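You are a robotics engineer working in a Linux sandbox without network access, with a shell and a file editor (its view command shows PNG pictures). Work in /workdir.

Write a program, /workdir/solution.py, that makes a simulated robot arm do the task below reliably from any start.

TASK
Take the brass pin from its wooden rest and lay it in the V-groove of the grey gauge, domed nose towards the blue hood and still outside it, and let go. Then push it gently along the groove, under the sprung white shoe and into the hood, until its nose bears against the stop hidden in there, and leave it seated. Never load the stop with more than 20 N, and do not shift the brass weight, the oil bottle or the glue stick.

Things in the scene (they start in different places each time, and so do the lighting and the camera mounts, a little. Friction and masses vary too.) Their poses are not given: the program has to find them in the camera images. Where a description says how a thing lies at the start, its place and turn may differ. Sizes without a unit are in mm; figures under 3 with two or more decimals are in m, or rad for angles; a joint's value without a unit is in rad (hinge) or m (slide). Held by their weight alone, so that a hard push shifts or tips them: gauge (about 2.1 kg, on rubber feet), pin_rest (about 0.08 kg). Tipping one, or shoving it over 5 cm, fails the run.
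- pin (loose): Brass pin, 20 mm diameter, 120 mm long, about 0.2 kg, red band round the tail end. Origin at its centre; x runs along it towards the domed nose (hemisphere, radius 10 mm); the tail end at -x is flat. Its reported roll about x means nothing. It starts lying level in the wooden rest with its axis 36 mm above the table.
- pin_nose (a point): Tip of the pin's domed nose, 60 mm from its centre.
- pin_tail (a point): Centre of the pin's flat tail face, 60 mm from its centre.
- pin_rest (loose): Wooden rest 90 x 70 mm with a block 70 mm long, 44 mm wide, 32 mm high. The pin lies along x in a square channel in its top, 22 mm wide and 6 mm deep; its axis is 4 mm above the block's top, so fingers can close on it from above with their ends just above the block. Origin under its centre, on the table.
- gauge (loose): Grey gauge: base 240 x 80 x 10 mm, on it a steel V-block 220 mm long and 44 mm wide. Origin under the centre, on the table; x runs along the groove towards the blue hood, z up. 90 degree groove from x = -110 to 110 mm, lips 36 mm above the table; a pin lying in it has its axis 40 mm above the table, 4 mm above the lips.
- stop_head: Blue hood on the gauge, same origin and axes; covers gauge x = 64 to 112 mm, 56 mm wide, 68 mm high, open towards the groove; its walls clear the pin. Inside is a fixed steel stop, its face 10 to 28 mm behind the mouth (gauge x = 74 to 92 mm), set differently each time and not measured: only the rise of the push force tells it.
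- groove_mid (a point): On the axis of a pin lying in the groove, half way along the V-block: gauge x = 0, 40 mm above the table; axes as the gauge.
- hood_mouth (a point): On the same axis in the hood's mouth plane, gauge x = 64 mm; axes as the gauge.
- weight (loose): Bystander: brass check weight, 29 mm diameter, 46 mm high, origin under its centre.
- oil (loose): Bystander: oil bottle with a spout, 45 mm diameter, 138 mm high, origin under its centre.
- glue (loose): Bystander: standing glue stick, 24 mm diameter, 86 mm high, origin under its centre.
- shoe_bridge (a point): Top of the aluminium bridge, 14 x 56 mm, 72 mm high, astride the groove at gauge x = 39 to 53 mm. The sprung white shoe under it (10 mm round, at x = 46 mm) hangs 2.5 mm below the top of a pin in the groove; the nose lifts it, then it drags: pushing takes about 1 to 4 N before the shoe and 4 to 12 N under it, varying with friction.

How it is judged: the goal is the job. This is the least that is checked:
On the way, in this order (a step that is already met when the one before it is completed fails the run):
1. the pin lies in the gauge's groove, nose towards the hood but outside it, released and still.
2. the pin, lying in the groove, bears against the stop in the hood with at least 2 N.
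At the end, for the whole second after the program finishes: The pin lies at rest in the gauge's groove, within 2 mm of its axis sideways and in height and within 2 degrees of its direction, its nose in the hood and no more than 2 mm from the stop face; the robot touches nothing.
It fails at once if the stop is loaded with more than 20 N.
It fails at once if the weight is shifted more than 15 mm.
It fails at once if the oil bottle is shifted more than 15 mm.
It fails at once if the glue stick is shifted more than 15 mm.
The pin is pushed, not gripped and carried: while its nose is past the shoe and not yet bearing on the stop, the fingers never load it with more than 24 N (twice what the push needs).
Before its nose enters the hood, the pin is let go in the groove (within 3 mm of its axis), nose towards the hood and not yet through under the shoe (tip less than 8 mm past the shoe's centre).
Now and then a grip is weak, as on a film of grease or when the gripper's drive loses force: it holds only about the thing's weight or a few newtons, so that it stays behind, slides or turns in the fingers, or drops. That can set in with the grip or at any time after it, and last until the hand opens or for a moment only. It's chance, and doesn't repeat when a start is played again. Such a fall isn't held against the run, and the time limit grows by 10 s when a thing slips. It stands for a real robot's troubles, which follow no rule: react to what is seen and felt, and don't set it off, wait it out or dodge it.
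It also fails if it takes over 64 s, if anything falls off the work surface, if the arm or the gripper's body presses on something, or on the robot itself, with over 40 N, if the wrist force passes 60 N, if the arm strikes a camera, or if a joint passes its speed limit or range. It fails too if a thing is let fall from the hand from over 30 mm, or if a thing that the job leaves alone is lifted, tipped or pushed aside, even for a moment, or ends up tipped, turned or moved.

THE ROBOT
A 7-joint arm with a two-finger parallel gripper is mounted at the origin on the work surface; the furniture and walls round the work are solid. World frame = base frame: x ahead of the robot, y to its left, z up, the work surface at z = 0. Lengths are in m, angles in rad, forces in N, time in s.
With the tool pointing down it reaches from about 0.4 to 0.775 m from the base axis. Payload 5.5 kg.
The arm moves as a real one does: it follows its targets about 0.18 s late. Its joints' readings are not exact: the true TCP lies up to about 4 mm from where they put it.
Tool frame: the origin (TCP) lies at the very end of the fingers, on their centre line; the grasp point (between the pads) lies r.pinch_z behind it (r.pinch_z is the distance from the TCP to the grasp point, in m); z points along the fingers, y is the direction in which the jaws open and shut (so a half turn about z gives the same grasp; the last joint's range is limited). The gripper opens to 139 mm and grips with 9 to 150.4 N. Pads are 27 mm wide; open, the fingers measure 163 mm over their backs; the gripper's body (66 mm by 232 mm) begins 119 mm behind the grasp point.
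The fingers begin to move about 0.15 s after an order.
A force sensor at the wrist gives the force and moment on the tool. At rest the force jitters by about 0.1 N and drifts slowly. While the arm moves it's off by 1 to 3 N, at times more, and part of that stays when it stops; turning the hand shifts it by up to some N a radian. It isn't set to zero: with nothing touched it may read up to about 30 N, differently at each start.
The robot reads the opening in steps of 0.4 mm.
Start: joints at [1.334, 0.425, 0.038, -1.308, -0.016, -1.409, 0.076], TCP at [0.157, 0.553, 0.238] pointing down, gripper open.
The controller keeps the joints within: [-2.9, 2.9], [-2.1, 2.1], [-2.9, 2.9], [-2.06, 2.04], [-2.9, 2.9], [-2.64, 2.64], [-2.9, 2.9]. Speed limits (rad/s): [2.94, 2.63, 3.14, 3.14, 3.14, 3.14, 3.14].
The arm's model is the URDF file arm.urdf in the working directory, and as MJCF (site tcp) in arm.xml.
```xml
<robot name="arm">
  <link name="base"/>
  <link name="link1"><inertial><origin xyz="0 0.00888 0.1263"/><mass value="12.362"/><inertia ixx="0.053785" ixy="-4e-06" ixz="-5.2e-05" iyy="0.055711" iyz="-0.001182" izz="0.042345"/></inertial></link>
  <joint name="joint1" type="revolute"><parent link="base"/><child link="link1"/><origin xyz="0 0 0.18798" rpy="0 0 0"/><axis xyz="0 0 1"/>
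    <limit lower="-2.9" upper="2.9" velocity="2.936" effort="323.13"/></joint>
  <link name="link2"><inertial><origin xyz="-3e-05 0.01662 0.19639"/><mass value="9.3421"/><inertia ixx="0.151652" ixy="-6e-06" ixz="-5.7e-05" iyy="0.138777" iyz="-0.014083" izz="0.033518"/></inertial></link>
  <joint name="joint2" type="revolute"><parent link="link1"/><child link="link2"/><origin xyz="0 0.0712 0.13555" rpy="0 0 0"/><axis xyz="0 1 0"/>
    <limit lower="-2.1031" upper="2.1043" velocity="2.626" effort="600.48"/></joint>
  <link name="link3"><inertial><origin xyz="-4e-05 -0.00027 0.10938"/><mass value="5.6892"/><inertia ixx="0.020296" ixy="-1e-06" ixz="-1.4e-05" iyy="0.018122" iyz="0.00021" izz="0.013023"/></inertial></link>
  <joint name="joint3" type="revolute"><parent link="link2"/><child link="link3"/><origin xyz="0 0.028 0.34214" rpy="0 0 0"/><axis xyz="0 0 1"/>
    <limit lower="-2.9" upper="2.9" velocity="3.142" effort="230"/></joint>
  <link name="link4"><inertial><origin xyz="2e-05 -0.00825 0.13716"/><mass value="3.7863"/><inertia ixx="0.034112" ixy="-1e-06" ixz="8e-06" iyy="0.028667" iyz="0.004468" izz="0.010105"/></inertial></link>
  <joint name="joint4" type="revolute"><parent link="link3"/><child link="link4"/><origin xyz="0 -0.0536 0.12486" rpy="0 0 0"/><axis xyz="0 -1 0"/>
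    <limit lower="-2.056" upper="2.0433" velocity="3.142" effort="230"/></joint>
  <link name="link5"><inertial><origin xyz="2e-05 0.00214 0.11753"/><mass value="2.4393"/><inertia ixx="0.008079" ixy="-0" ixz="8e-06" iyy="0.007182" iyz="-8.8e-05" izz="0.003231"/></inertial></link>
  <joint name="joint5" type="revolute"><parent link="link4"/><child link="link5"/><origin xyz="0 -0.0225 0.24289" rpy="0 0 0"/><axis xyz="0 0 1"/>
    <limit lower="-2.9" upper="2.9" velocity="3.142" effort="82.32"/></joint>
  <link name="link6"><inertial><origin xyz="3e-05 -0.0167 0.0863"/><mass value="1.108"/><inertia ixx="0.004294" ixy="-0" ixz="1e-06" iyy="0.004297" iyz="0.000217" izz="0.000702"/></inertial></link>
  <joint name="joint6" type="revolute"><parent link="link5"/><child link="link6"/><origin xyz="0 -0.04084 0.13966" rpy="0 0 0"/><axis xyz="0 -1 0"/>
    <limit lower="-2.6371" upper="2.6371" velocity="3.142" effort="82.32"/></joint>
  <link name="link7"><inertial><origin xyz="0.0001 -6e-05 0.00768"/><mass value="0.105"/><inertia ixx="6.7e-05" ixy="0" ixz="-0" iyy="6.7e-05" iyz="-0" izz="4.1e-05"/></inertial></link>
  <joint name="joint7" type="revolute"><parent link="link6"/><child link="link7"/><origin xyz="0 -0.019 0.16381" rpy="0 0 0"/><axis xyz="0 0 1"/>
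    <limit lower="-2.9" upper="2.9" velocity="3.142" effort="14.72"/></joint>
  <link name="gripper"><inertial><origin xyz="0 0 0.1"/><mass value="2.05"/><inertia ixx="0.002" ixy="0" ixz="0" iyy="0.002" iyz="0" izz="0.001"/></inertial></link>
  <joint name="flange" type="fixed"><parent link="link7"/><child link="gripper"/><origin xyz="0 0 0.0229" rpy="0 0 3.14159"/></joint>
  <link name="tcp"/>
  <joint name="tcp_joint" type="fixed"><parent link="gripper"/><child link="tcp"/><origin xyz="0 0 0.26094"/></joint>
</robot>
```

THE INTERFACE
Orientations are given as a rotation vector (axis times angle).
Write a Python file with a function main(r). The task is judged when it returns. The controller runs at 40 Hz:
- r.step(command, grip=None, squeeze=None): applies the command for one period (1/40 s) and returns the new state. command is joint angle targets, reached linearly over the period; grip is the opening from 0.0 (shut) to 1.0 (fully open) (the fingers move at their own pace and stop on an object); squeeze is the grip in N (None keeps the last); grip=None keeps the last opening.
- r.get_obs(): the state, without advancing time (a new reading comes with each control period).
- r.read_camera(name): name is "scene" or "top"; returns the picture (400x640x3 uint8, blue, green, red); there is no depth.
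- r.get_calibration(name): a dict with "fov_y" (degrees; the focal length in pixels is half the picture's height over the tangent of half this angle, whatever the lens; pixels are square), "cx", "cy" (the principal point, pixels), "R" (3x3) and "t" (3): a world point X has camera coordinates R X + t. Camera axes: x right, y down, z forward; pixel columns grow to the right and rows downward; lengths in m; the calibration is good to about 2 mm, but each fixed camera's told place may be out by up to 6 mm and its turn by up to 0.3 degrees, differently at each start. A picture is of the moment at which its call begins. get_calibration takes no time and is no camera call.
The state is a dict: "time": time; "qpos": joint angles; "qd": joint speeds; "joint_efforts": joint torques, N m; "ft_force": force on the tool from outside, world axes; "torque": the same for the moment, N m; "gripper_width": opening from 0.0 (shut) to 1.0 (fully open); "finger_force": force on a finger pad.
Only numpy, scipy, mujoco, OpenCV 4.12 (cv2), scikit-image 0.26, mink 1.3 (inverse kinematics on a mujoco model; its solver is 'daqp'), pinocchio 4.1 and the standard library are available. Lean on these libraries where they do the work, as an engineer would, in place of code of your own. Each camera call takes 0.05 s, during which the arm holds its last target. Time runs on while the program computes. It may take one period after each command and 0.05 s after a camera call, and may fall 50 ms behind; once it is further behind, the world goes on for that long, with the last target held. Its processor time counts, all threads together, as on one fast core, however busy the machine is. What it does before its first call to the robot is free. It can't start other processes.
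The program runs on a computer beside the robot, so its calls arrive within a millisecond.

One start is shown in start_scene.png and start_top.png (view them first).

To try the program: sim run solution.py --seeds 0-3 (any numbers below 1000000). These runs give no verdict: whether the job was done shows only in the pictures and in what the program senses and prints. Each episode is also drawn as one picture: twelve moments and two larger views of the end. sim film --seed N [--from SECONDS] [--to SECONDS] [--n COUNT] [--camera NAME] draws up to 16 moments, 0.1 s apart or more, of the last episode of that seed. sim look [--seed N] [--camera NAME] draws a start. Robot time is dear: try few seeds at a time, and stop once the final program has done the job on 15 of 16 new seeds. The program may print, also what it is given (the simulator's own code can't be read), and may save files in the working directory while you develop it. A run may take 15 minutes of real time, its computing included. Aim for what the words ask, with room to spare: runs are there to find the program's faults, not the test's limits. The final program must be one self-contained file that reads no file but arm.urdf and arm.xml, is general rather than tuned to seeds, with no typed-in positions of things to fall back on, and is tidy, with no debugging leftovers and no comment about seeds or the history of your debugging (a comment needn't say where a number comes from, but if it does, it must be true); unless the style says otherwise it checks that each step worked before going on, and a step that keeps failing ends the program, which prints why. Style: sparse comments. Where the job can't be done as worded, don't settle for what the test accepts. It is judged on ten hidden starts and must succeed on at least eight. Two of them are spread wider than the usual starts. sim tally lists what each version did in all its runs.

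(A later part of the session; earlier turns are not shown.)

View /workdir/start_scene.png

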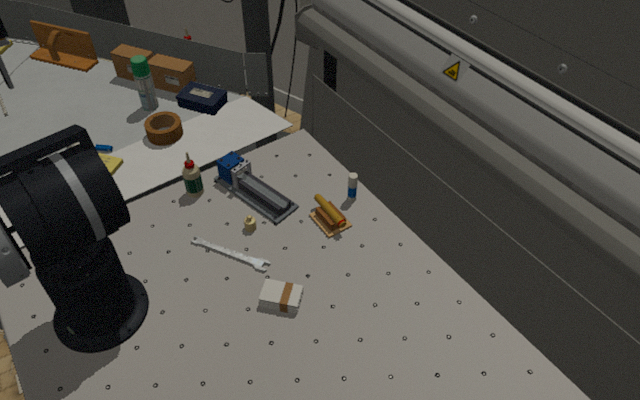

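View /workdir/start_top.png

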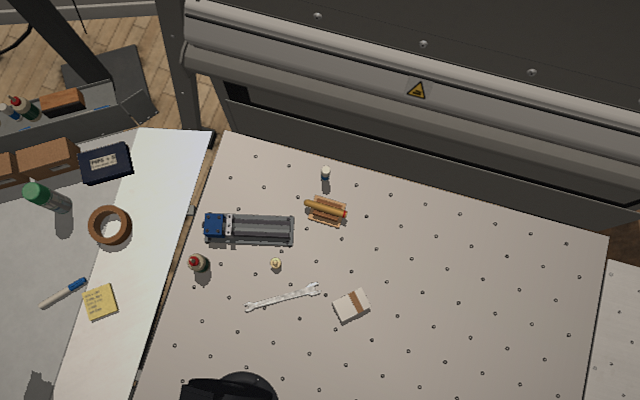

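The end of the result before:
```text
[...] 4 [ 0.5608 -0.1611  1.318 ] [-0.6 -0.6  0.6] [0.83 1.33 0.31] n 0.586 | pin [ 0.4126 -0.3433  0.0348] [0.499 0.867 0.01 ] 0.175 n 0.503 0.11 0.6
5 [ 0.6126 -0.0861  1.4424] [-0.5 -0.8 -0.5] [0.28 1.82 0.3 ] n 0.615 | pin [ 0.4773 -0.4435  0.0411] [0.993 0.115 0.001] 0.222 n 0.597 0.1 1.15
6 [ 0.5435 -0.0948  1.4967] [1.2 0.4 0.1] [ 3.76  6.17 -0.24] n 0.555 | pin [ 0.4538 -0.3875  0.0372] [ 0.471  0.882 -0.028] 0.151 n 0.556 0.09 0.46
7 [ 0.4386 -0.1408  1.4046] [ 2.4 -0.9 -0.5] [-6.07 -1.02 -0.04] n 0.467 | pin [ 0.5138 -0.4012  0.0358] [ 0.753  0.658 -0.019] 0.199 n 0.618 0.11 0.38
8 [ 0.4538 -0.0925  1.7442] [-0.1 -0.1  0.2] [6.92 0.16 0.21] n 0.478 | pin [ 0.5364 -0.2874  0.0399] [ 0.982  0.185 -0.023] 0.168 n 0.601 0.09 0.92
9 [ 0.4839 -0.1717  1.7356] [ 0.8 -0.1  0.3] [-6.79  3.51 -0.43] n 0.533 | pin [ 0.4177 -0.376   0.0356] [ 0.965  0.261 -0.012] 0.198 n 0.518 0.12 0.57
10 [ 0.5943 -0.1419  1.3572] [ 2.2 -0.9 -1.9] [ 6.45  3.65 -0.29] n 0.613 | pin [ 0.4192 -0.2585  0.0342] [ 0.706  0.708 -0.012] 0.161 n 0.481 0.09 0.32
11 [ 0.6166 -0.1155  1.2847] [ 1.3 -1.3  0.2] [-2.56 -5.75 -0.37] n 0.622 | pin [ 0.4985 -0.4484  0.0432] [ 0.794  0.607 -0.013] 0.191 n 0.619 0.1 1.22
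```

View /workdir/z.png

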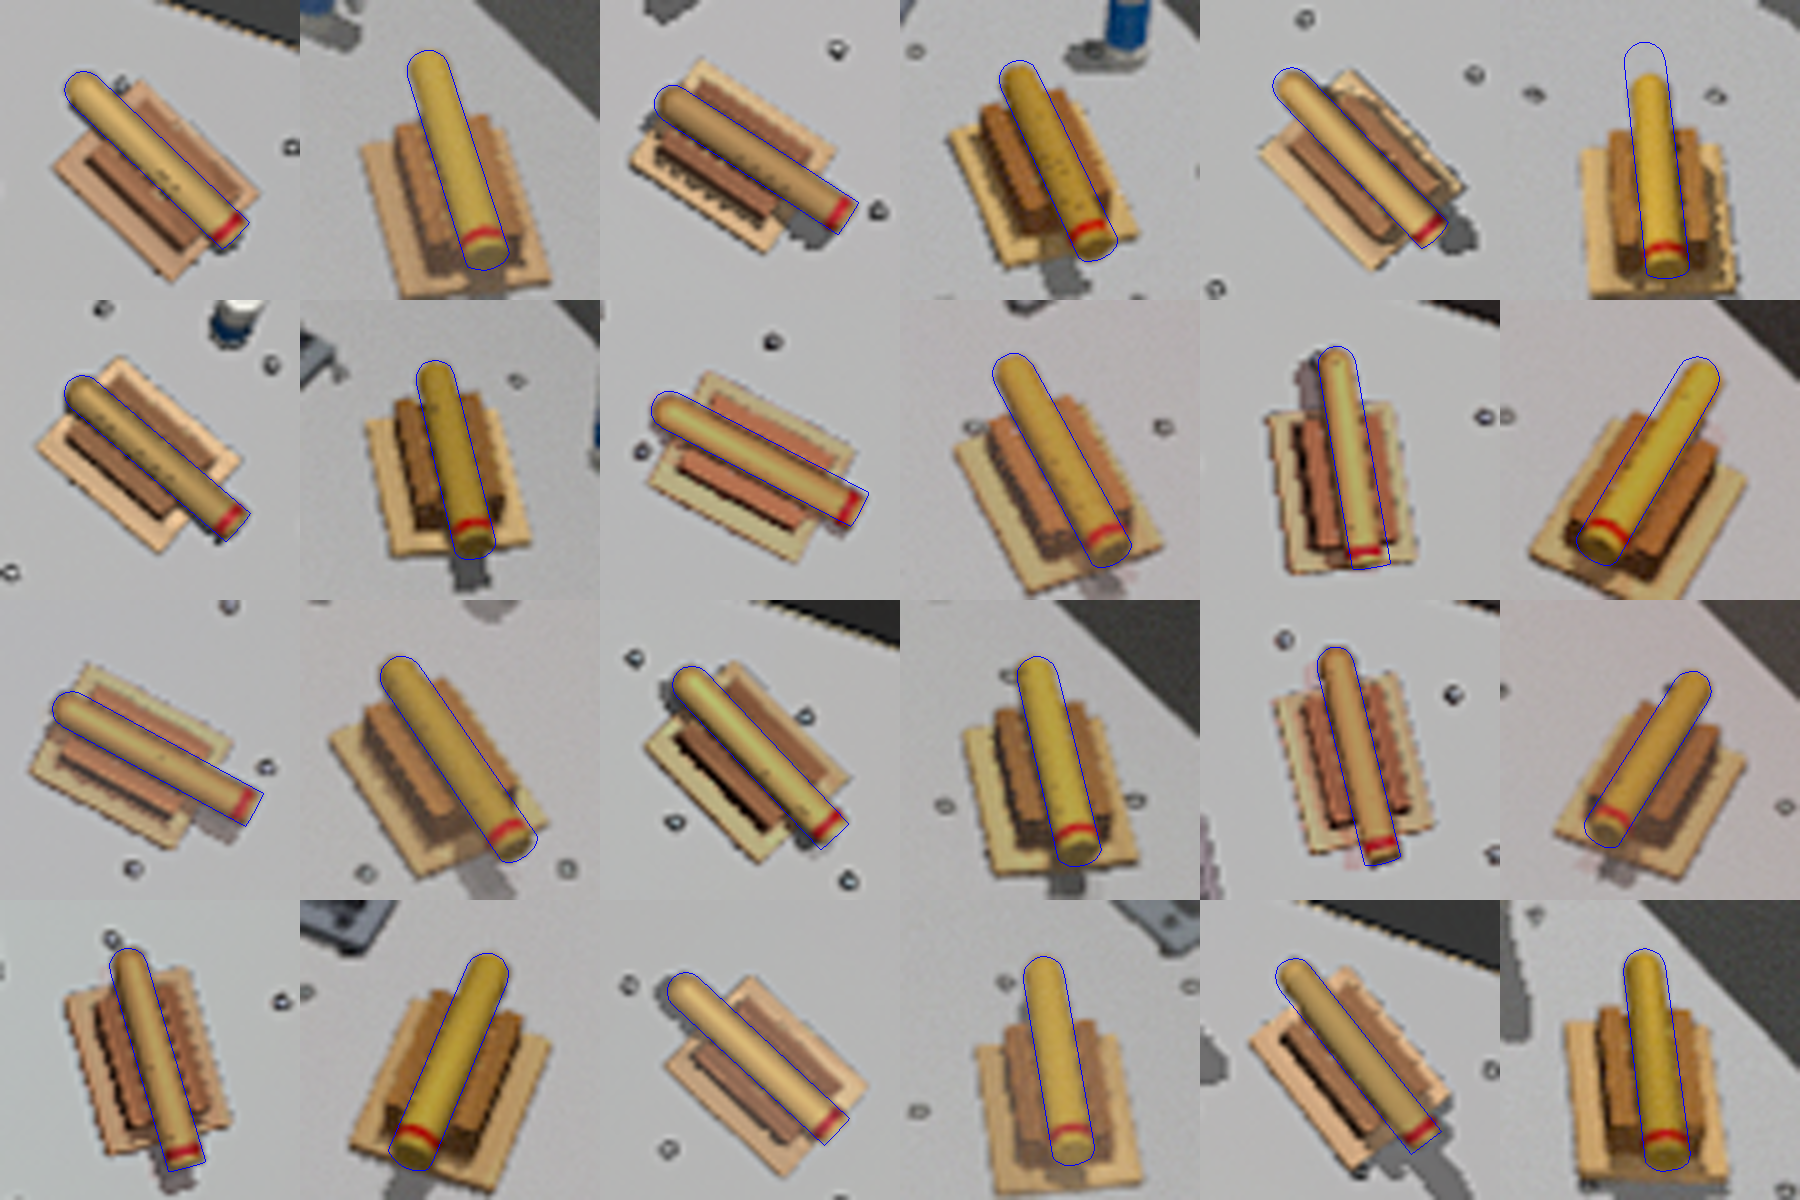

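```bash
cd /workdir; cat > armx.py <<'E'

# ---------------------------------------------------------------- moving

FULL_OPENING = 139 * MM

def tool_frame(along, lean=0.0):
    """Fingers down, jaws across the given direction, and the hand rolled about it by lean."""
    down = unit(along * along[2] - UP)
    upright = np.column_stack([along, np.cross(down, along), down])
    return Rotation.from_rotvec(lean * along).as_matrix() @ upright

class Arm:
    def __init__(self, robot):
        self.robot = robot
        self.model = mujoco.MjModel.from_xml_path("arm.xml")
        self.data = mujoco.MjData(self.model)
        self.config = mink.Configuration(self.model)
        self.reach = mink.FrameTask("tcp", "site", position_cost=1.0, orientation_cost=0.5)
        self.posture = mink.PostureTask(self.model, cost=[0, 0, 0.01, 0, 0, 0, 0])
        self.posture.set_target(np.zeros(7))
        self.limits = [mink.ConfigurationLimit(self.model, min_distance_from_limits=0.02)]
        self.obs = robot.get_obs()
        self.config.update(self.obs["qpos"])
        self.target, self.frame = self.pose()
        self.opening, self.squeeze = FULL_OPENING, 20.0
        self.log=[];self.tag=0
    def pose(self):
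        self.data.qpos[:] = self.obs["qpos"]
        mujoco.mj_kinematics(self.model, self.data)
        return self.data.site_xpos[0].copy(), self.data.site_xmat[0].reshape(3, 3).copy()
    def step(self):
        self.reach.set_target(mink.SE3.from_rotation_and_translation(mink.SO3.from_matrix(self.frame), self.target))
        for _ in range(2):
            v = mink.solve_ik(self.config, [self.reach, self.posture], DT, "daqp", 1e-6, limits=self.limits)
            self.config.integrate_inplace(v, DT)
        self.obs = self.robot.step(self.config.q, grip=self.opening / FULL_OPENING, squeeze=self.squeeze)
        o=self.obs;self.log.append(np.r_[o['time'],self.tag,self.target,self.pose()[0],o['ft_force'],o['torque'],self.opening,o['gripper_width']*FULL_OPENING,o['finger_force']])
    def wait(self,t):
        for _ in range(round(t/DT)): self.step()
        return np.mean(self.log[-6:],0)[8:11]
    def move(self,p,R,T):
        p0=self.target;sl=Slerp([0,1],Rotation.from_matrix([self.frame,R]))
        for u in np.linspace(0,1,round(T/DT)+1)[1:]:
            s=u**3*(10-15*u+6*u*u);self.target=p0+s*(p-p0);self.frame=sl(min(s,1)).as_matrix();self.step()
E
cat vis.py armx.py - > e1.py <<'E'
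import pickle
def main(r):
    cams=[Camera(r,n) for n in ('top','scene')]
    for c in cams:c.shoot(2)
    g=find_gauge(cams[0]);a=fit_gauge(cams[0],g);b=fit_gauge(cams[1],a);p=(a+b)/2
    A=Arm(r);G=turn(p[2]);W=lambda *x:G@np.array(x)*MM+[p[0],p[1],0];ax=G[:,0]
    R=tool_frame(ax);print(A.frame.round(2),R.round(2),A.obs['time'])
    if R[:,0]@A.frame[:,0]<0:R=tool_frame(-ax)
    A.opening=.02
    A.move(np.array([.42,.35,.22]),A.frame,1.3);A.move(W(-30,0,150),R,1.5);A.move(W(-30,0,46),R,1);print(A.config.q)
    ims=[]
    def touch(d,v,lim,dist,tag):
        A.tag=0;f0=A.wait(.6);A.tag=tag
        for i in range(int(dist/v/DT)):
            A.target=A.target+d*v*DT;A.step()
            if -(A.obs['ft_force']-f0)@d>lim:break
        A.wait(.6);A.tag=0
    touch(-UP,.006,2,.02,1)
    ims.append([r.read_camera(n) for n in('top','scene')])
    A.move(W(-30,0,48),R,.4);A.opening=.072;A.squeeze=9;A.tag=2;A.wait(1);A.tag=0
    ims.append([r.read_camera(n) for n in('top','scene')])
    A.move(W(-30,3,25),R,.7);f0=A.wait(.6);A.tag=3
    while A.opening>.04:
        A.opening-=.02*DT;A.step()
        if abs((A.obs['ft_force']-f0)@G[:,1])>1:break
    A.wait(.6);A.tag=0;A.opening=.06;A.wait(.5);A.move(W(-30,0,45),R,.5);A.opening=0;A.move(W(12,0,45),R,1)
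    touch(ax,.006,2,.025,4)
    A.move(W(0,0,45),R,.5);A.move(W(-30,0,150),R,1)
    A.move(np.array([.54,-.24,.13]),tool_frame(heading(1.234)*np.sign(R[:,0]@ax)),1.5);A.move(np.array([.54,-.24,.11]),A.frame,.5)
    ims.append([r.read_camera(n) for n in('top','scene')])
    touch(np.array([.9439,-.3303,0]),.008,3,.07,5)
    print('n',A.pose()[0]@[.9439,-.3303,0])
    ims.append([r.read_camera(n) for n in('top','scene')])
    pickle.dump((np.array(A.log),G,p,ims),open('e1.pkl','wb'))
E
sim run e1.py --seeds 9; python -c "import matplotlib"
```

```text
seed 9: ran (26.69 s, 0.07 s of it while the program computed)
  peaks (forces smoothed over 0.04 s; joint_speed as a share of its limit): {'wrist_N': 21.6, 'joint_speed': 0.63}
  printed:
    [[ 0.27  0.96 -0.  ]
     [ 0.96 -0.27 -0.  ]
     [-0.   -0.   -1.  ]] [[-0.16  0.99  0.  ]
     [ 0.99  0.16  0.  ]
     [ 0.    0.   -1.  ]] 0.2667
    [-3.21067359e-01  5.09002334e-01 -3.99273684e-10 -1.73219672e+00
      2.48415393e-10 -9.00393597e-01 -2.05599249e+00]
    n 0.6100811558071271
seed 9 drawn, picture: /workdir/pics/film_13_9.png
1 run
Traceback (most recent call last):
  File "<string>", line 1, in <module>
    import matplotlib
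ModuleNotFoundError: No module named 'matplotlib'
```

```bash
cd /workdir; python -c "
import pickle,numpy as np,cv2
np.set_printoptions(suppress=True,linewidth=200,precision=2)
L,G,p,ims=pickle.load(open('e1.pkl','rb'));o=np.r_[p[:2],0]
for tag in (1,2,3,4,5):
  i=np.flatnonzero(L[:,1]==tag);f0=L[i[0]-6:i[0],8:11].mean(0);print('tag',tag)
  for j in (list(i[:-36:5])+list(i[-36::1 if tag==1 else 2])): print('%.2f'%L[j,0],(L[j,2:5]-o)@G*1e3,(L[j,5:8]-o)@G*1e3,(L[j,8:11]-f0)@G,L[j,14:16]*1e3,L[j,16].round(1))
cv2.imwrite('z.png',np.vstack([np.hstack([cv2.resize(np.clip(i[40:300,150:470]*1.4,0,255).astype('u1'),None,fx=3,fy=3,interpolation=2) for i in ims[k]]) for k in (1,3)]))
"
```

View /workdir/z.png

View /workdir/pics/film_13_9.png

```text
tag 1
4.69 [-30.     0.    45.85] [-30.18  -0.2   46.44] [-0.1  -0.02  0.05] [20.   19.87] 0.0
4.82 [-30.    0.   45.1] [-30.2   -0.22  46.35] [-0.04 -0.12  0.2 ] [20.   19.87] 0.0
4.94 [-30.     0.    44.35] [-30.08  -0.16  45.61] [0.11 0.03 0.14] [20.   19.87] 0.0
5.07 [-30.    0.   43.6] [-30.    -0.02  44.64] [-0.04 -0.09 -0.06] [20.   19.87] 0.0
5.19 [-30.     0.    42.85] [-30.     0.02  43.82] [-0.04  0.08 -0.03] [20.   19.87] 0.0
5.32 [-30.    0.   42.1] [-29.99  -0.    43.1 ] [-0.2  -0.1  -0.03] [20.   19.87] 0.0
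5.44 [-30.     0.    41.35] [-30.    -0.01  42.36] [-0.06 -0.14 -0.24] [20.   19.87] 0.0
5.57 [-30.    0.   40.6] [-29.99  -0.    41.6 ] [-0.21 -0.11 -0.02] [20.   19.87] 0.0
5.69 [-30.     0.    39.85] [-30.    -0.    40.85] [-0.28  0.04 -0.13] [20.   19.87] 0.0
5.82 [-30.    0.   39.1] [-30.    0.   40.1] [-0.18 -0.17 -0.11] [20.   19.87] 0.0
5.94 [-30.     0.    38.35] [-30.     0.    39.35] [-0.04 -0.01 -0.18] [20.   19.87] 0.0
6.07 [-30.    0.   37.6] [-30.   -0.   38.6] [-0.1  -0.17 -0.23] [20.   19.87] 0.0
6.19 [-30.     0.    36.85] [-30.    -0.01  37.86] [ 0.1  -0.09 -0.12] [20.   19.87] 0.0
6.32 [-30.    0.   36.1] [-30.   -0.   37.1] [-0.05 -0.12 -0.07] [20.   19.87] 0.0
6.44 [-30.     0.    35.35] [-29.99  -0.01  36.35] [-0.26  0.13 -0.11] [20.   19.87] 0.0
6.52 [-30.    0.   34.9] [-29.99   0.    35.9 ] [ 0.04 -0.35 -0.28] [20.   19.87] 0.0
6.54 [-30.     0.    34.75] [-30.    -0.    35.75] [ 0.07 -0.31 -0.23] [20.   19.87] 0.0
6.57 [-30.    0.   34.6] [-29.99  -0.    35.6 ] [ 0.15 -0.07 -0.13] [20.   19.87] 0.0
6.59 [-30.     0.    34.45] [-29.99  -0.01  35.45] [ 0.22 -0.09 -0.05] [20.   19.87] 0.0
6.62 [-30.    0.   34.3] [-29.99  -0.01  35.31] [-0.04 -0.17 -0.22] [20.   19.87] 0.0
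6.64 [-30.     0.    34.15] [-30.    -0.    35.16] [ 0.06 -0.03 -0.05] [20.   19.87] 0.0
6.67 [-30.   0.  34.] [-30.    -0.01  35.01] [0.14 0.02 0.04] [20.   19.87] 0.0
6.69 [-30.     0.    33.85] [-29.99  -0.    34.85] [-0.12 -0.09 -0.13] [20.   19.87] 0.0
6.72 [-30.    0.   33.7] [-30.    -0.01  34.7 ] [-0.08 -0.08 -0.21] [20.   19.87] 0.0
6.74 [-30.     0.    33.55] [-30.     0.    34.55] [-0.11 -0.04 -0.17] [20.   19.87] 0.0
6.77 [-30.    0.   33.4] [-30.    -0.01  34.41] [-0.11 -0.12 -0.05] [20.   19.87] 0.0
6.79 [-30.     0.    33.25] [-30.     0.    34.28] [0.75 0.51 6.6 ] [20.   19.87] 3.6
6.82 [-30.     0.    33.25] [-30.01   0.01  34.22] [ 2.23  0.29 13.58] [20.   19.87] 6.8
6.84 [-30.     0.    33.25] [-30.03   0.01  34.19] [ 3.16  0.39 17.32] [20.   19.87] 8.7
6.87 [-30.     0.    33.25] [-30.04   0.02  34.17] [ 3.65  0.85 19.25] [20.   19.87] 9.6
6.89 [-30.     0.    33.25] [-30.04  -0.    34.17] [ 3.69  1.3  19.69] [20.   19.87] 9.9
6.92 [-30.     0.    33.25] [-30.04   0.01  34.17] [ 4.    1.57 19.96] [20.   19.87] 10.0
6.94 [-30.     0.    33.25] [-30.05  -0.01  34.17] [ 4.01  1.85 20.16] [20.   19.87] 10.1
6.97 [-30.     0.    33.25] [-30.04  -0.01  34.16] [ 4.35  1.92 20.3 ] [20.   19.87] 10.2
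6.99 [-30.     0.    33.25] [-30.05  -0.02  34.17] [ 4.39  2.24 20.58] [20.   19.87] 10.3
7.02 [-30.     0.    33.25] [-30.05  -0.03  34.17] [ 4.48  2.16 20.5 ] [20.   19.87] 10.3
7.04 [-30.     0.    33.25] [-30.05  -0.02  34.16] [ 4.56  2.42 20.64] [20.   19.87] 10.4
7.07 [-30.     0.    33.25] [-30.05  -0.02  34.16] [ 4.68  2.35 20.59] [20.   19.87] 10.4
7.09 [-30.     0.    33.25] [-30.05  -0.02  34.16] [ 4.76  2.5  20.82] [20.   19.87] 10.4
7.12 [-30.     0.    33.25] [-30.04  -0.02  34.16] [ 4.69  2.49 20.82] [20.   19.87] 10.4
7.14 [-30.     0.    33.25] [-30.05  -0.03  34.17] [ 4.78  2.49 20.85] [20.   19.87] 10.4
7.17 [-30.     0.    33.25] [-30.05  -0.02  34.16] [ 4.82  2.53 20.87] [20.   19.87] 10.4
7.19 [-30.     0.    33.25] [-30.06  -0.02  34.16] [ 4.67  2.45 20.82] [20.   19.87] 10.4
7.22 [-30.     0.    33.25] [-30.05  -0.02  34.16] [ 4.61  2.5  20.85] [20.   19.87] 10.4
7.24 [-30.     0.    33.25] [-30.06  -0.03  34.17] [ 4.82  2.57 20.73] [20.   19.87] 10.5
7.27 [-30.     0.    33.25] [-30.06  -0.02  34.17] [ 4.65  2.61 20.7 ] [20.   19.87] 10.5
7.29 [-30.     0.    33.25] [-30.05  -0.02  34.16] [ 4.76  2.45 20.9 ] [20.   19.87] 10.5
7.32 [-30.     0.    33.25] [-30.05  -0.02  34.16] [ 4.83  2.51 20.71] [20.   19.87] 10.5
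7.34 [-30.     0.    33.25] [-30.06  -0.01  34.16] [ 4.69  2.63 20.85] [20.   19.87] 10.5
7.37 [-30.     0.    33.25] [-30.05  -0.01  34.16] [ 4.6   2.61 20.68] [20.   19.87] 10.5
7.39 [-30.     0.    33.25] [-30.05  -0.03  34.17] [ 4.89  2.65 20.82] [20.   19.87] 10.5
tag 2
7.92 [-30.   0.  48.] [-29.58   0.91  42.1 ] [-0.22  0.19  0.96] [72.   19.87] 0.0
8.02 [-30.   0.  48.] [-30.23  -0.32  46.83] [-0.36 -0.35  1.61] [72.   19.87] 0.0
8.07 [-30.   0.  48.] [-30.31  -0.47  47.83] [-0.27 -0.32  1.82] [72. 22.] 0.0
8.12 [-30.   0.  48.] [-30.23  -0.34  48.1 ] [-0.39 -0.01  1.4 ] [72.   31.93] 0.0
8.17 [-30.   0.  48.] [-30.12  -0.15  48.12] [-0.29  0.12  1.12] [72.  44.7] 0.0
8.22 [-30.   0.  48.] [-30.08  -0.06  48.14] [-0.18  0.02  1.15] [72.   58.89] 0.0
8.27 [-30.   0.  48.] [-30.07  -0.04  48.18] [-0.24 -0.02  0.98] [72.   67.41] 0.0
8.32 [-30.   0.  48.] [-30.08  -0.05  48.2 ] [-0.22  0.17  1.17] [72.   70.24] 0.0
8.37 [-30.   0.  48.] [-30.08  -0.05  48.22] [-0.23 -0.03  0.87] [72.   71.31] 0.0
8.42 [-30.   0.  48.] [-30.09  -0.05  48.24] [-0.17 -0.01  0.91] [72.   71.66] 0.0
8.47 [-30.   0.  48.] [-30.08  -0.07  48.25] [-0.18 -0.03  0.94] [72.   72.02] 0.0
8.52 [-30.   0.  48.] [-30.09  -0.06  48.26] [-0.12  0.01  1.05] [72.   72.02] 0.0
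8.57 [-30.   0.  48.] [-30.09  -0.07  48.26] [-0.24  0.06  0.82] [72.   72.02] 0.0
8.62 [-30.   0.  48.] [-30.09  -0.07  48.27] [-0.07  0.    0.85] [72.   72.02] 0.0
8.67 [-30.   0.  48.] [-30.09  -0.08  48.27] [-0.19  0.05  0.82] [72.   72.02] 0.0
8.72 [-30.   0.  48.] [-30.09  -0.08  48.27] [-0.1   0.04  0.98] [72.   72.02] 0.0
8.77 [-30.   0.  48.] [-30.09  -0.08  48.28] [-0.11  0.08  0.94] [72.   72.02] 0.0
8.82 [-30.   0.  48.] [-30.1   -0.08  48.28] [-0.23  0.1   0.96] [72.   72.02] 0.0
8.87 [-30.   0.  48.] [-30.09  -0.08  48.25] [-0.22  0.08  0.76] [72.   72.02] 0.0
tag 3
10.32 [-30.   3.  25.] [-30.08   3.11  24.91] [-0.04 -0.03 -0.04] [71.5  72.02] 0.0
10.44 [-30.   3.  25.] [-30.06   3.12  24.91] [-0.   -0.12 -0.1 ] [69.   72.02] 0.0
10.57 [-30.   3.  25.] [-30.03   3.1   24.9 ] [ 0.14 -0.01 -0.05] [66.5  70.24] 0.0
10.69 [-30.   3.  25.] [-29.96   3.03  24.89] [-0.26  0.18 -0.08] [64.   67.76] 0.0
10.82 [-30.   3.  25.] [-29.97   3.04  24.89] [-0.05 -0.06 -0.06] [61.5  65.28] 0.0
10.94 [-30.   3.  25.] [-29.96   3.04  24.89] [-0.16 -0.03 -0.18] [59.   62.79] 0.0
11.07 [-30.   3.  25.] [-29.96   3.05  24.89] [ 0.04  0.06 -0.2 ] [56.5  60.31] 0.0
11.19 [-30.   3.  25.] [-29.96   3.05  24.89] [-0.11  0.05 -0.09] [54.   57.83] 0.0
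11.32 [-30.   3.  25.] [-29.95   3.04  24.89] [-0.05  0.   -0.09] [51.5  55.34] 0.0
11.44 [-30.   3.  25.] [-29.96   3.04  24.89] [-0.03  0.04  0.04] [49.   52.86] 0.0
11.47 [-30.   3.  25.] [-29.96   3.04  24.89] [ 0.05  0.03 -0.06] [48.5  52.15] 0.0
11.52 [-30.   3.  25.] [-29.96   3.04  24.89] [-0.05  0.   -0.16] [47.5  51.09] 0.0
11.57 [-30.   3.  25.] [-29.96   3.04  24.89] [ 0.03  0.17 -0.36] [46.5  50.38] 0.0
11.62 [-30.   3.  25.] [-29.95   3.04  24.89] [ 0.06  0.15 -0.2 ] [45.5  49.31] 0.0
11.67 [-30.   3.  25.] [-29.96   3.03  24.89] [-0.04  0.06 -0.07] [44.5  48.25] 0.0
11.72 [-30.   3.  25.] [-29.96   3.04  24.89] [-0.08 -0.1  -0.11] [43.5  47.18] 0.2
11.77 [-30.   3.  25.] [-29.96   3.41  24.8 ] [0.94 6.24 4.82] [43.   46.12] 3.0
11.82 [-30.   3.  25.] [-29.95   3.86  24.71] [0.49 8.36 7.42] [43.   45.41] 3.9
11.87 [-30.   3.  25.] [-29.93   4.32  24.66] [ 0.05 10.17  9.61] [43.   44.35] 4.9
11.92 [-30.   3.  25.] [-29.95   4.43  24.66] [ 0.92  8.55 10.36] [43.   43.99] 9.0
11.97 [-30.   3.  25.] [-29.95   4.44  24.66] [ 0.96  8.48 10.34] [43.   43.99] 9.0
12.02 [-30.   3.  25.] [-29.95   4.43  24.66] [ 1.22  8.34 10.31] [43.   43.99] 9.0
12.07 [-30.   3.  25.] [-29.95   4.44  24.66] [ 1.1   8.53 10.34] [43.   43.99] 9.0
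12.12 [-30.   3.  25.] [-29.95   4.43  24.66] [ 1.3   8.39 10.3 ] [43.   43.99] 9.0
12.17 [-30.   3.  25.] [-29.95   4.43  24.66] [ 1.07  8.53 10.29] [43.   43.99] 9.0
12.22 [-30.   3.  25.] [-29.96   4.43  24.66] [ 1.07  8.38 10.24] [43.   43.99] 9.0
12.27 [-30.   3.  25.] [-29.95   4.44  24.66] [ 1.17  8.58 10.42] [43.   43.99] 9.0
12.32 [-30.   3.  25.] [-29.95   4.43  24.66] [ 1.24  8.46 10.33] [43.   43.99] 9.0
tag 4
14.97 [12.15 -0.   45.  ] [11.95  0.1  44.84] [ 0.05 -0.08 -0.09] [0.   0.35] 0.0
15.09 [12.9 -0.  45. ] [12.14  0.02 44.96] [ 0.04 -0.15 -0.17] [0.   0.35] 0.0
15.22 [13.65 -0.   45.  ] [12.73 -0.08 45.01] [-0.   -0.02  0.14] [0.   0.35] 0.0
15.34 [14.4 -0.  45. ] [13.5  -0.08 45.02] [ 0.08  0.07 -0.22] [0.   0.35] 0.0
15.47 [15.15 -0.   45.  ] [14.27 -0.08 45.01] [-0.07  0.1  -0.1 ] [0.   0.35] 0.0
15.59 [15.9 -0.  45. ] [15.01 -0.06 45.  ] [0.21 0.06 0.1 ] [0.   0.35] 0.0
15.72 [16.65 -0.   45.  ] [15.75 -0.06 44.99] [0.05 0.1  0.1 ] [0.   0.35] 0.0
15.84 [17.4 -0.  45. ] [16.49 -0.05 44.99] [ 0.02  0.02 -0.05] [0.   0.35] 0.0
15.97 [18.15 -0.   45.  ] [17.24 -0.06 45.  ] [0.06 0.08 0.03] [0.   0.35] 0.0
16.09 [18.9 -0.  45. ] [17.98 -0.05 44.99] [0.17 0.1  0.07] [0.   0.35] 0.0
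16.22 [19.65 -0.   45.  ] [18.74 -0.06 44.99] [ 0.07  0.24 -0.11] [0.   0.35] 0.0
16.34 [20.4 -0.  45. ] [19.48 -0.04 44.99] [0.06 0.07 0.12] [0.   0.35] 0.0
16.47 [21.15 -0.   45.  ] [20.23 -0.05 44.99] [ 0.2  -0.05 -0.09] [0.   0.35] 0.0
16.59 [21.9 -0.  45. ] [20.99 -0.06 44.99] [ 0.07  0.13 -0.23] [0.   0.35] 0.0
16.72 [22.65 -0.   45.  ] [21.73 -0.05 44.99] [ 0.21  0.08 -0.06] [0.   0.35] 0.0
16.77 [22.95 -0.   45.  ] [22.03 -0.05 44.99] [-0.11  0.26 -0.05] [0.   0.35] 0.0
16.82 [23.25 -0.   45.  ] [22.34 -0.05 44.99] [0.12 0.14 0.03] [0.   0.35] 0.0
16.87 [23.55 -0.   45.  ] [22.63 -0.05 44.99] [ 0.09 -0.02 -0.11] [0.   0.35] 0.0
16.92 [23.85 -0.   45.  ] [22.87 -0.01 45.  ] [-0.18  0.2  -0.16] [0.   0.35] 0.0
16.97 [24.15 -0.   45.  ] [23.13  0.02 45.  ] [-0.79  0.16 -0.45] [0.   0.35] 0.7
17.02 [24.3 -0.  45. ] [23.15 -0.   45.03] [-2.9   0.42 -1.59] [0.   0.35] 1.4
17.07 [24.3 -0.  45. ] [23.18  0.   45.06] [-4.37  0.15 -2.49] [0.   0.35] 2.2
17.12 [24.3 -0.  45. ] [23.19  0.   45.08] [-5.4   0.01 -3.62] [0.   0.35] 2.8
17.17 [24.3 -0.  45. ] [23.21 -0.   45.1 ] [-6.15 -0.2  -4.23] [0.   0.35] 3.1
17.22 [24.3 -0.  45. ] [23.2 -0.  45.1] [-6.39 -0.18 -4.17] [0.   0.35] 3.2
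17.27 [24.3 -0.  45. ] [23.2 -0.  45.1] [-6.4  -0.11 -3.95] [0.   0.35] 3.2
17.32 [24.3 -0.  45. ] [23.2 -0.  45.1] [-6.51 -0.14 -4.05] [0.   0.35] 3.2
17.37 [24.3 -0.  45. ] [23.21 -0.01 45.09] [-6.51 -0.27 -3.83] [0.   0.35] 3.2
17.42 [24.3 -0.  45. ] [23.21  0.   45.08] [-6.58 -0.3  -3.78] [0.   0.35] 3.2
17.47 [24.3 -0.  45. ] [23.2   0.01 45.09] [-6.51 -0.32 -3.73] [0.   0.35] 3.2
17.52 [24.3 -0.  45. ] [23.21  0.01 45.09] [-6.39 -0.2  -3.8 ] [0.   0.35] 3.2
17.57 [24.3 -0.  45. ] [23.2   0.01 45.09] [-6.48 -0.26 -3.77] [0.   0.35] 3.2
tag 5
21.82 [-76.67 -44.37 110.  ] [-76.44 -44.11 109.56] [-0.05 -0.03 -0.01] [0.   0.35] 0.0
21.94 [-77.15 -45.25 110.  ] [-76.45 -44.13 109.63] [-0.07 -0.04 -0.16] [0.   0.35] 0.0
22.07 [-77.63 -46.13 110.  ] [-76.93 -44.94 110.16] [-0.07 -0.04  0.02] [0.   0.35] 0.0
22.19 [-78.11 -47.01 110.  ] [-77.81 -46.47 111.02] [ 0.17 -0.12  0.29] [0.   0.35] 0.0
22.32 [-78.59 -47.88 110.  ] [-78.13 -47.04 110.54] [ 0.01  0.22 -0.12] [0.   0.35] 0.0
22.44 [-79.07 -48.76 110.  ] [-78.52 -47.67 110.05] [ 0.05 -0.14 -0.07] [0.   0.35] 0.0
22.57 [-79.55 -49.64 110.  ] [-79.02 -48.46 109.97] [ 0.04 -0.11 -0.01] [0.   0.35] 0.0
22.69 [-80.03 -50.51 110.  ] [-79.51 -49.32 110.02] [-0.09 -0.16 -0.17] [0.   0.35] 0.0
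22.82 [-80.51 -51.39 110.  ] [-80.   -50.18 110.03] [-0.14  0.14  0.05] [0.   0.35] 0.0
22.94 [-80.99 -52.27 110.  ] [-80.49 -51.03 110.  ] [ 0.31  0.21 -0.25] [0.   0.35] 0.0
23.07 [-81.47 -53.15 110.  ] [-80.98 -51.89 109.99] [-0.27  0.19  0.04] [0.   0.35] 0.0
23.19 [-81.95 -54.02 110.  ] [-81.48 -52.75 110.  ] [-0.02  0.3  -0.17] [0.   0.35] 0.0
23.32 [-82.43 -54.9  110.  ] [-81.97 -53.62 109.99] [ 0.04  0.15 -0.13] [0.   0.35] 0.0
23.44 [-82.91 -55.78 110.  ] [-82.47 -54.49 110.  ] [ 0.21  0.22 -0.03] [0.   0.35] 0.0
23.57 [-83.39 -56.66 110.  ] [-82.86 -55.42 110.  ] [-0.05  0.03  0.07] [0.   0.35] 0.0
23.69 [-83.87 -57.53 110.  ] [-83.23 -56.37 110.  ] [-0.18  0.02 -0.13] [0.   0.35] 0.0
23.82 [-84.35 -58.41 110.  ] [-83.67 -57.27 109.99] [ 0.05  0.26 -0.06] [0.   0.35] 0.0
23.94 [-84.83 -59.29 110.  ] [-84.15 -58.15 109.99] [-0.15  0.01 -0.1 ] [0.   0.35] 0.0
24.07 [-85.31 -60.16 110.  ] [-84.63 -59.03 109.99] [-0.16  0.06 -0.  ] [0.   0.35] 0.0
24.19 [-85.79 -61.04 110.  ] [-85.11 -59.9  109.99] [-0.18  0.2  -0.27] [0.   0.35] 0.0
24.32 [-86.27 -61.92 110.  ] [-85.59 -60.78 109.99] [-0.09  0.05  0.04] [0.   0.35] 0.0
24.42 [-86.65 -62.62 110.  ] [-85.98 -61.48 109.99] [-0.09 -0.   -0.1 ] [0.   0.35] 0.0
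24.47 [-86.85 -62.97 110.  ] [-86.17 -61.83 109.99] [-0.2  -0.18 -0.16] [0.   0.35] 0.0
24.52 [-87.04 -63.32 110.  ] [-86.36 -62.18 109.99] [-0.09 -0.06 -0.01] [0.   0.35] 0.0
24.57 [-87.23 -63.67 110.  ] [-86.54 -62.54 109.99] [-0.   -0.18 -0.13] [0.   0.35] 0.0
24.62 [-87.42 -64.02 110.  ] [-86.75 -62.88 109.99] [-0.16  0.22 -0.23] [0.   0.35] 0.0
24.67 [-87.61 -64.38 110.  ] [-86.94 -63.23 109.99] [-0.18 -0.08 -0.01] [0.   0.35] 0.0
24.72 [-87.71 -64.55 110.  ] [-86.98 -63.26 109.96] [3.2  4.24 1.34] [0.   0.35] 0.0
24.77 [-87.71 -64.55 110.  ] [-86.94 -63.04 109.86] [5.65 8.03 2.55] [0.   0.35] 0.0
24.82 [-87.71 -64.55 110.  ] [-86.93 -62.84 109.76] [ 7.15 10.17  3.1 ] [0.   0.35] 0.0
24.87 [-87.71 -64.55 110.  ] [-86.92 -62.7  109.66] [ 7.86 11.13  3.29] [0.   0.35] 0.0
24.92 [-87.71 -64.55 110.  ] [-86.92 -62.63 109.61] [ 8.25 11.89  3.61] [0.   0.35] 0.0
24.97 [-87.71 -64.55 110.  ] [-86.91 -62.6  109.61] [ 8.33 12.18  3.31] [0.   0.35] 0.0
25.02 [-87.71 -64.55 110.  ] [-86.9  -62.59 109.62] [ 7.83 11.55  2.51] [0.   0.35] 0.0
25.07 [-87.71 -64.55 110.  ] [-86.9  -62.59 109.62] [ 7.86 11.45  2.12] [0.   0.35] 0.0
25.12 [-87.71 -64.55 110.  ] [-86.9  -62.59 109.62] [ 7.62 11.46  1.88] [0.   0.35] 0.0
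25.17 [-87.71 -64.55 110.  ] [-86.9  -62.59 109.62] [ 7.63 11.37  1.87] [0.   0.35] 0.0
25.22 [-87.71 -64.55 110.  ] [-86.9  -62.6  109.62] [ 7.7  11.13  1.74] [0.   0.35] 0.0
25.27 [-87.71 -64.55 110.  ] [-86.9  -62.59 109.62] [ 7.67 11.3   1.71] [0.   0.35] 0.0
```

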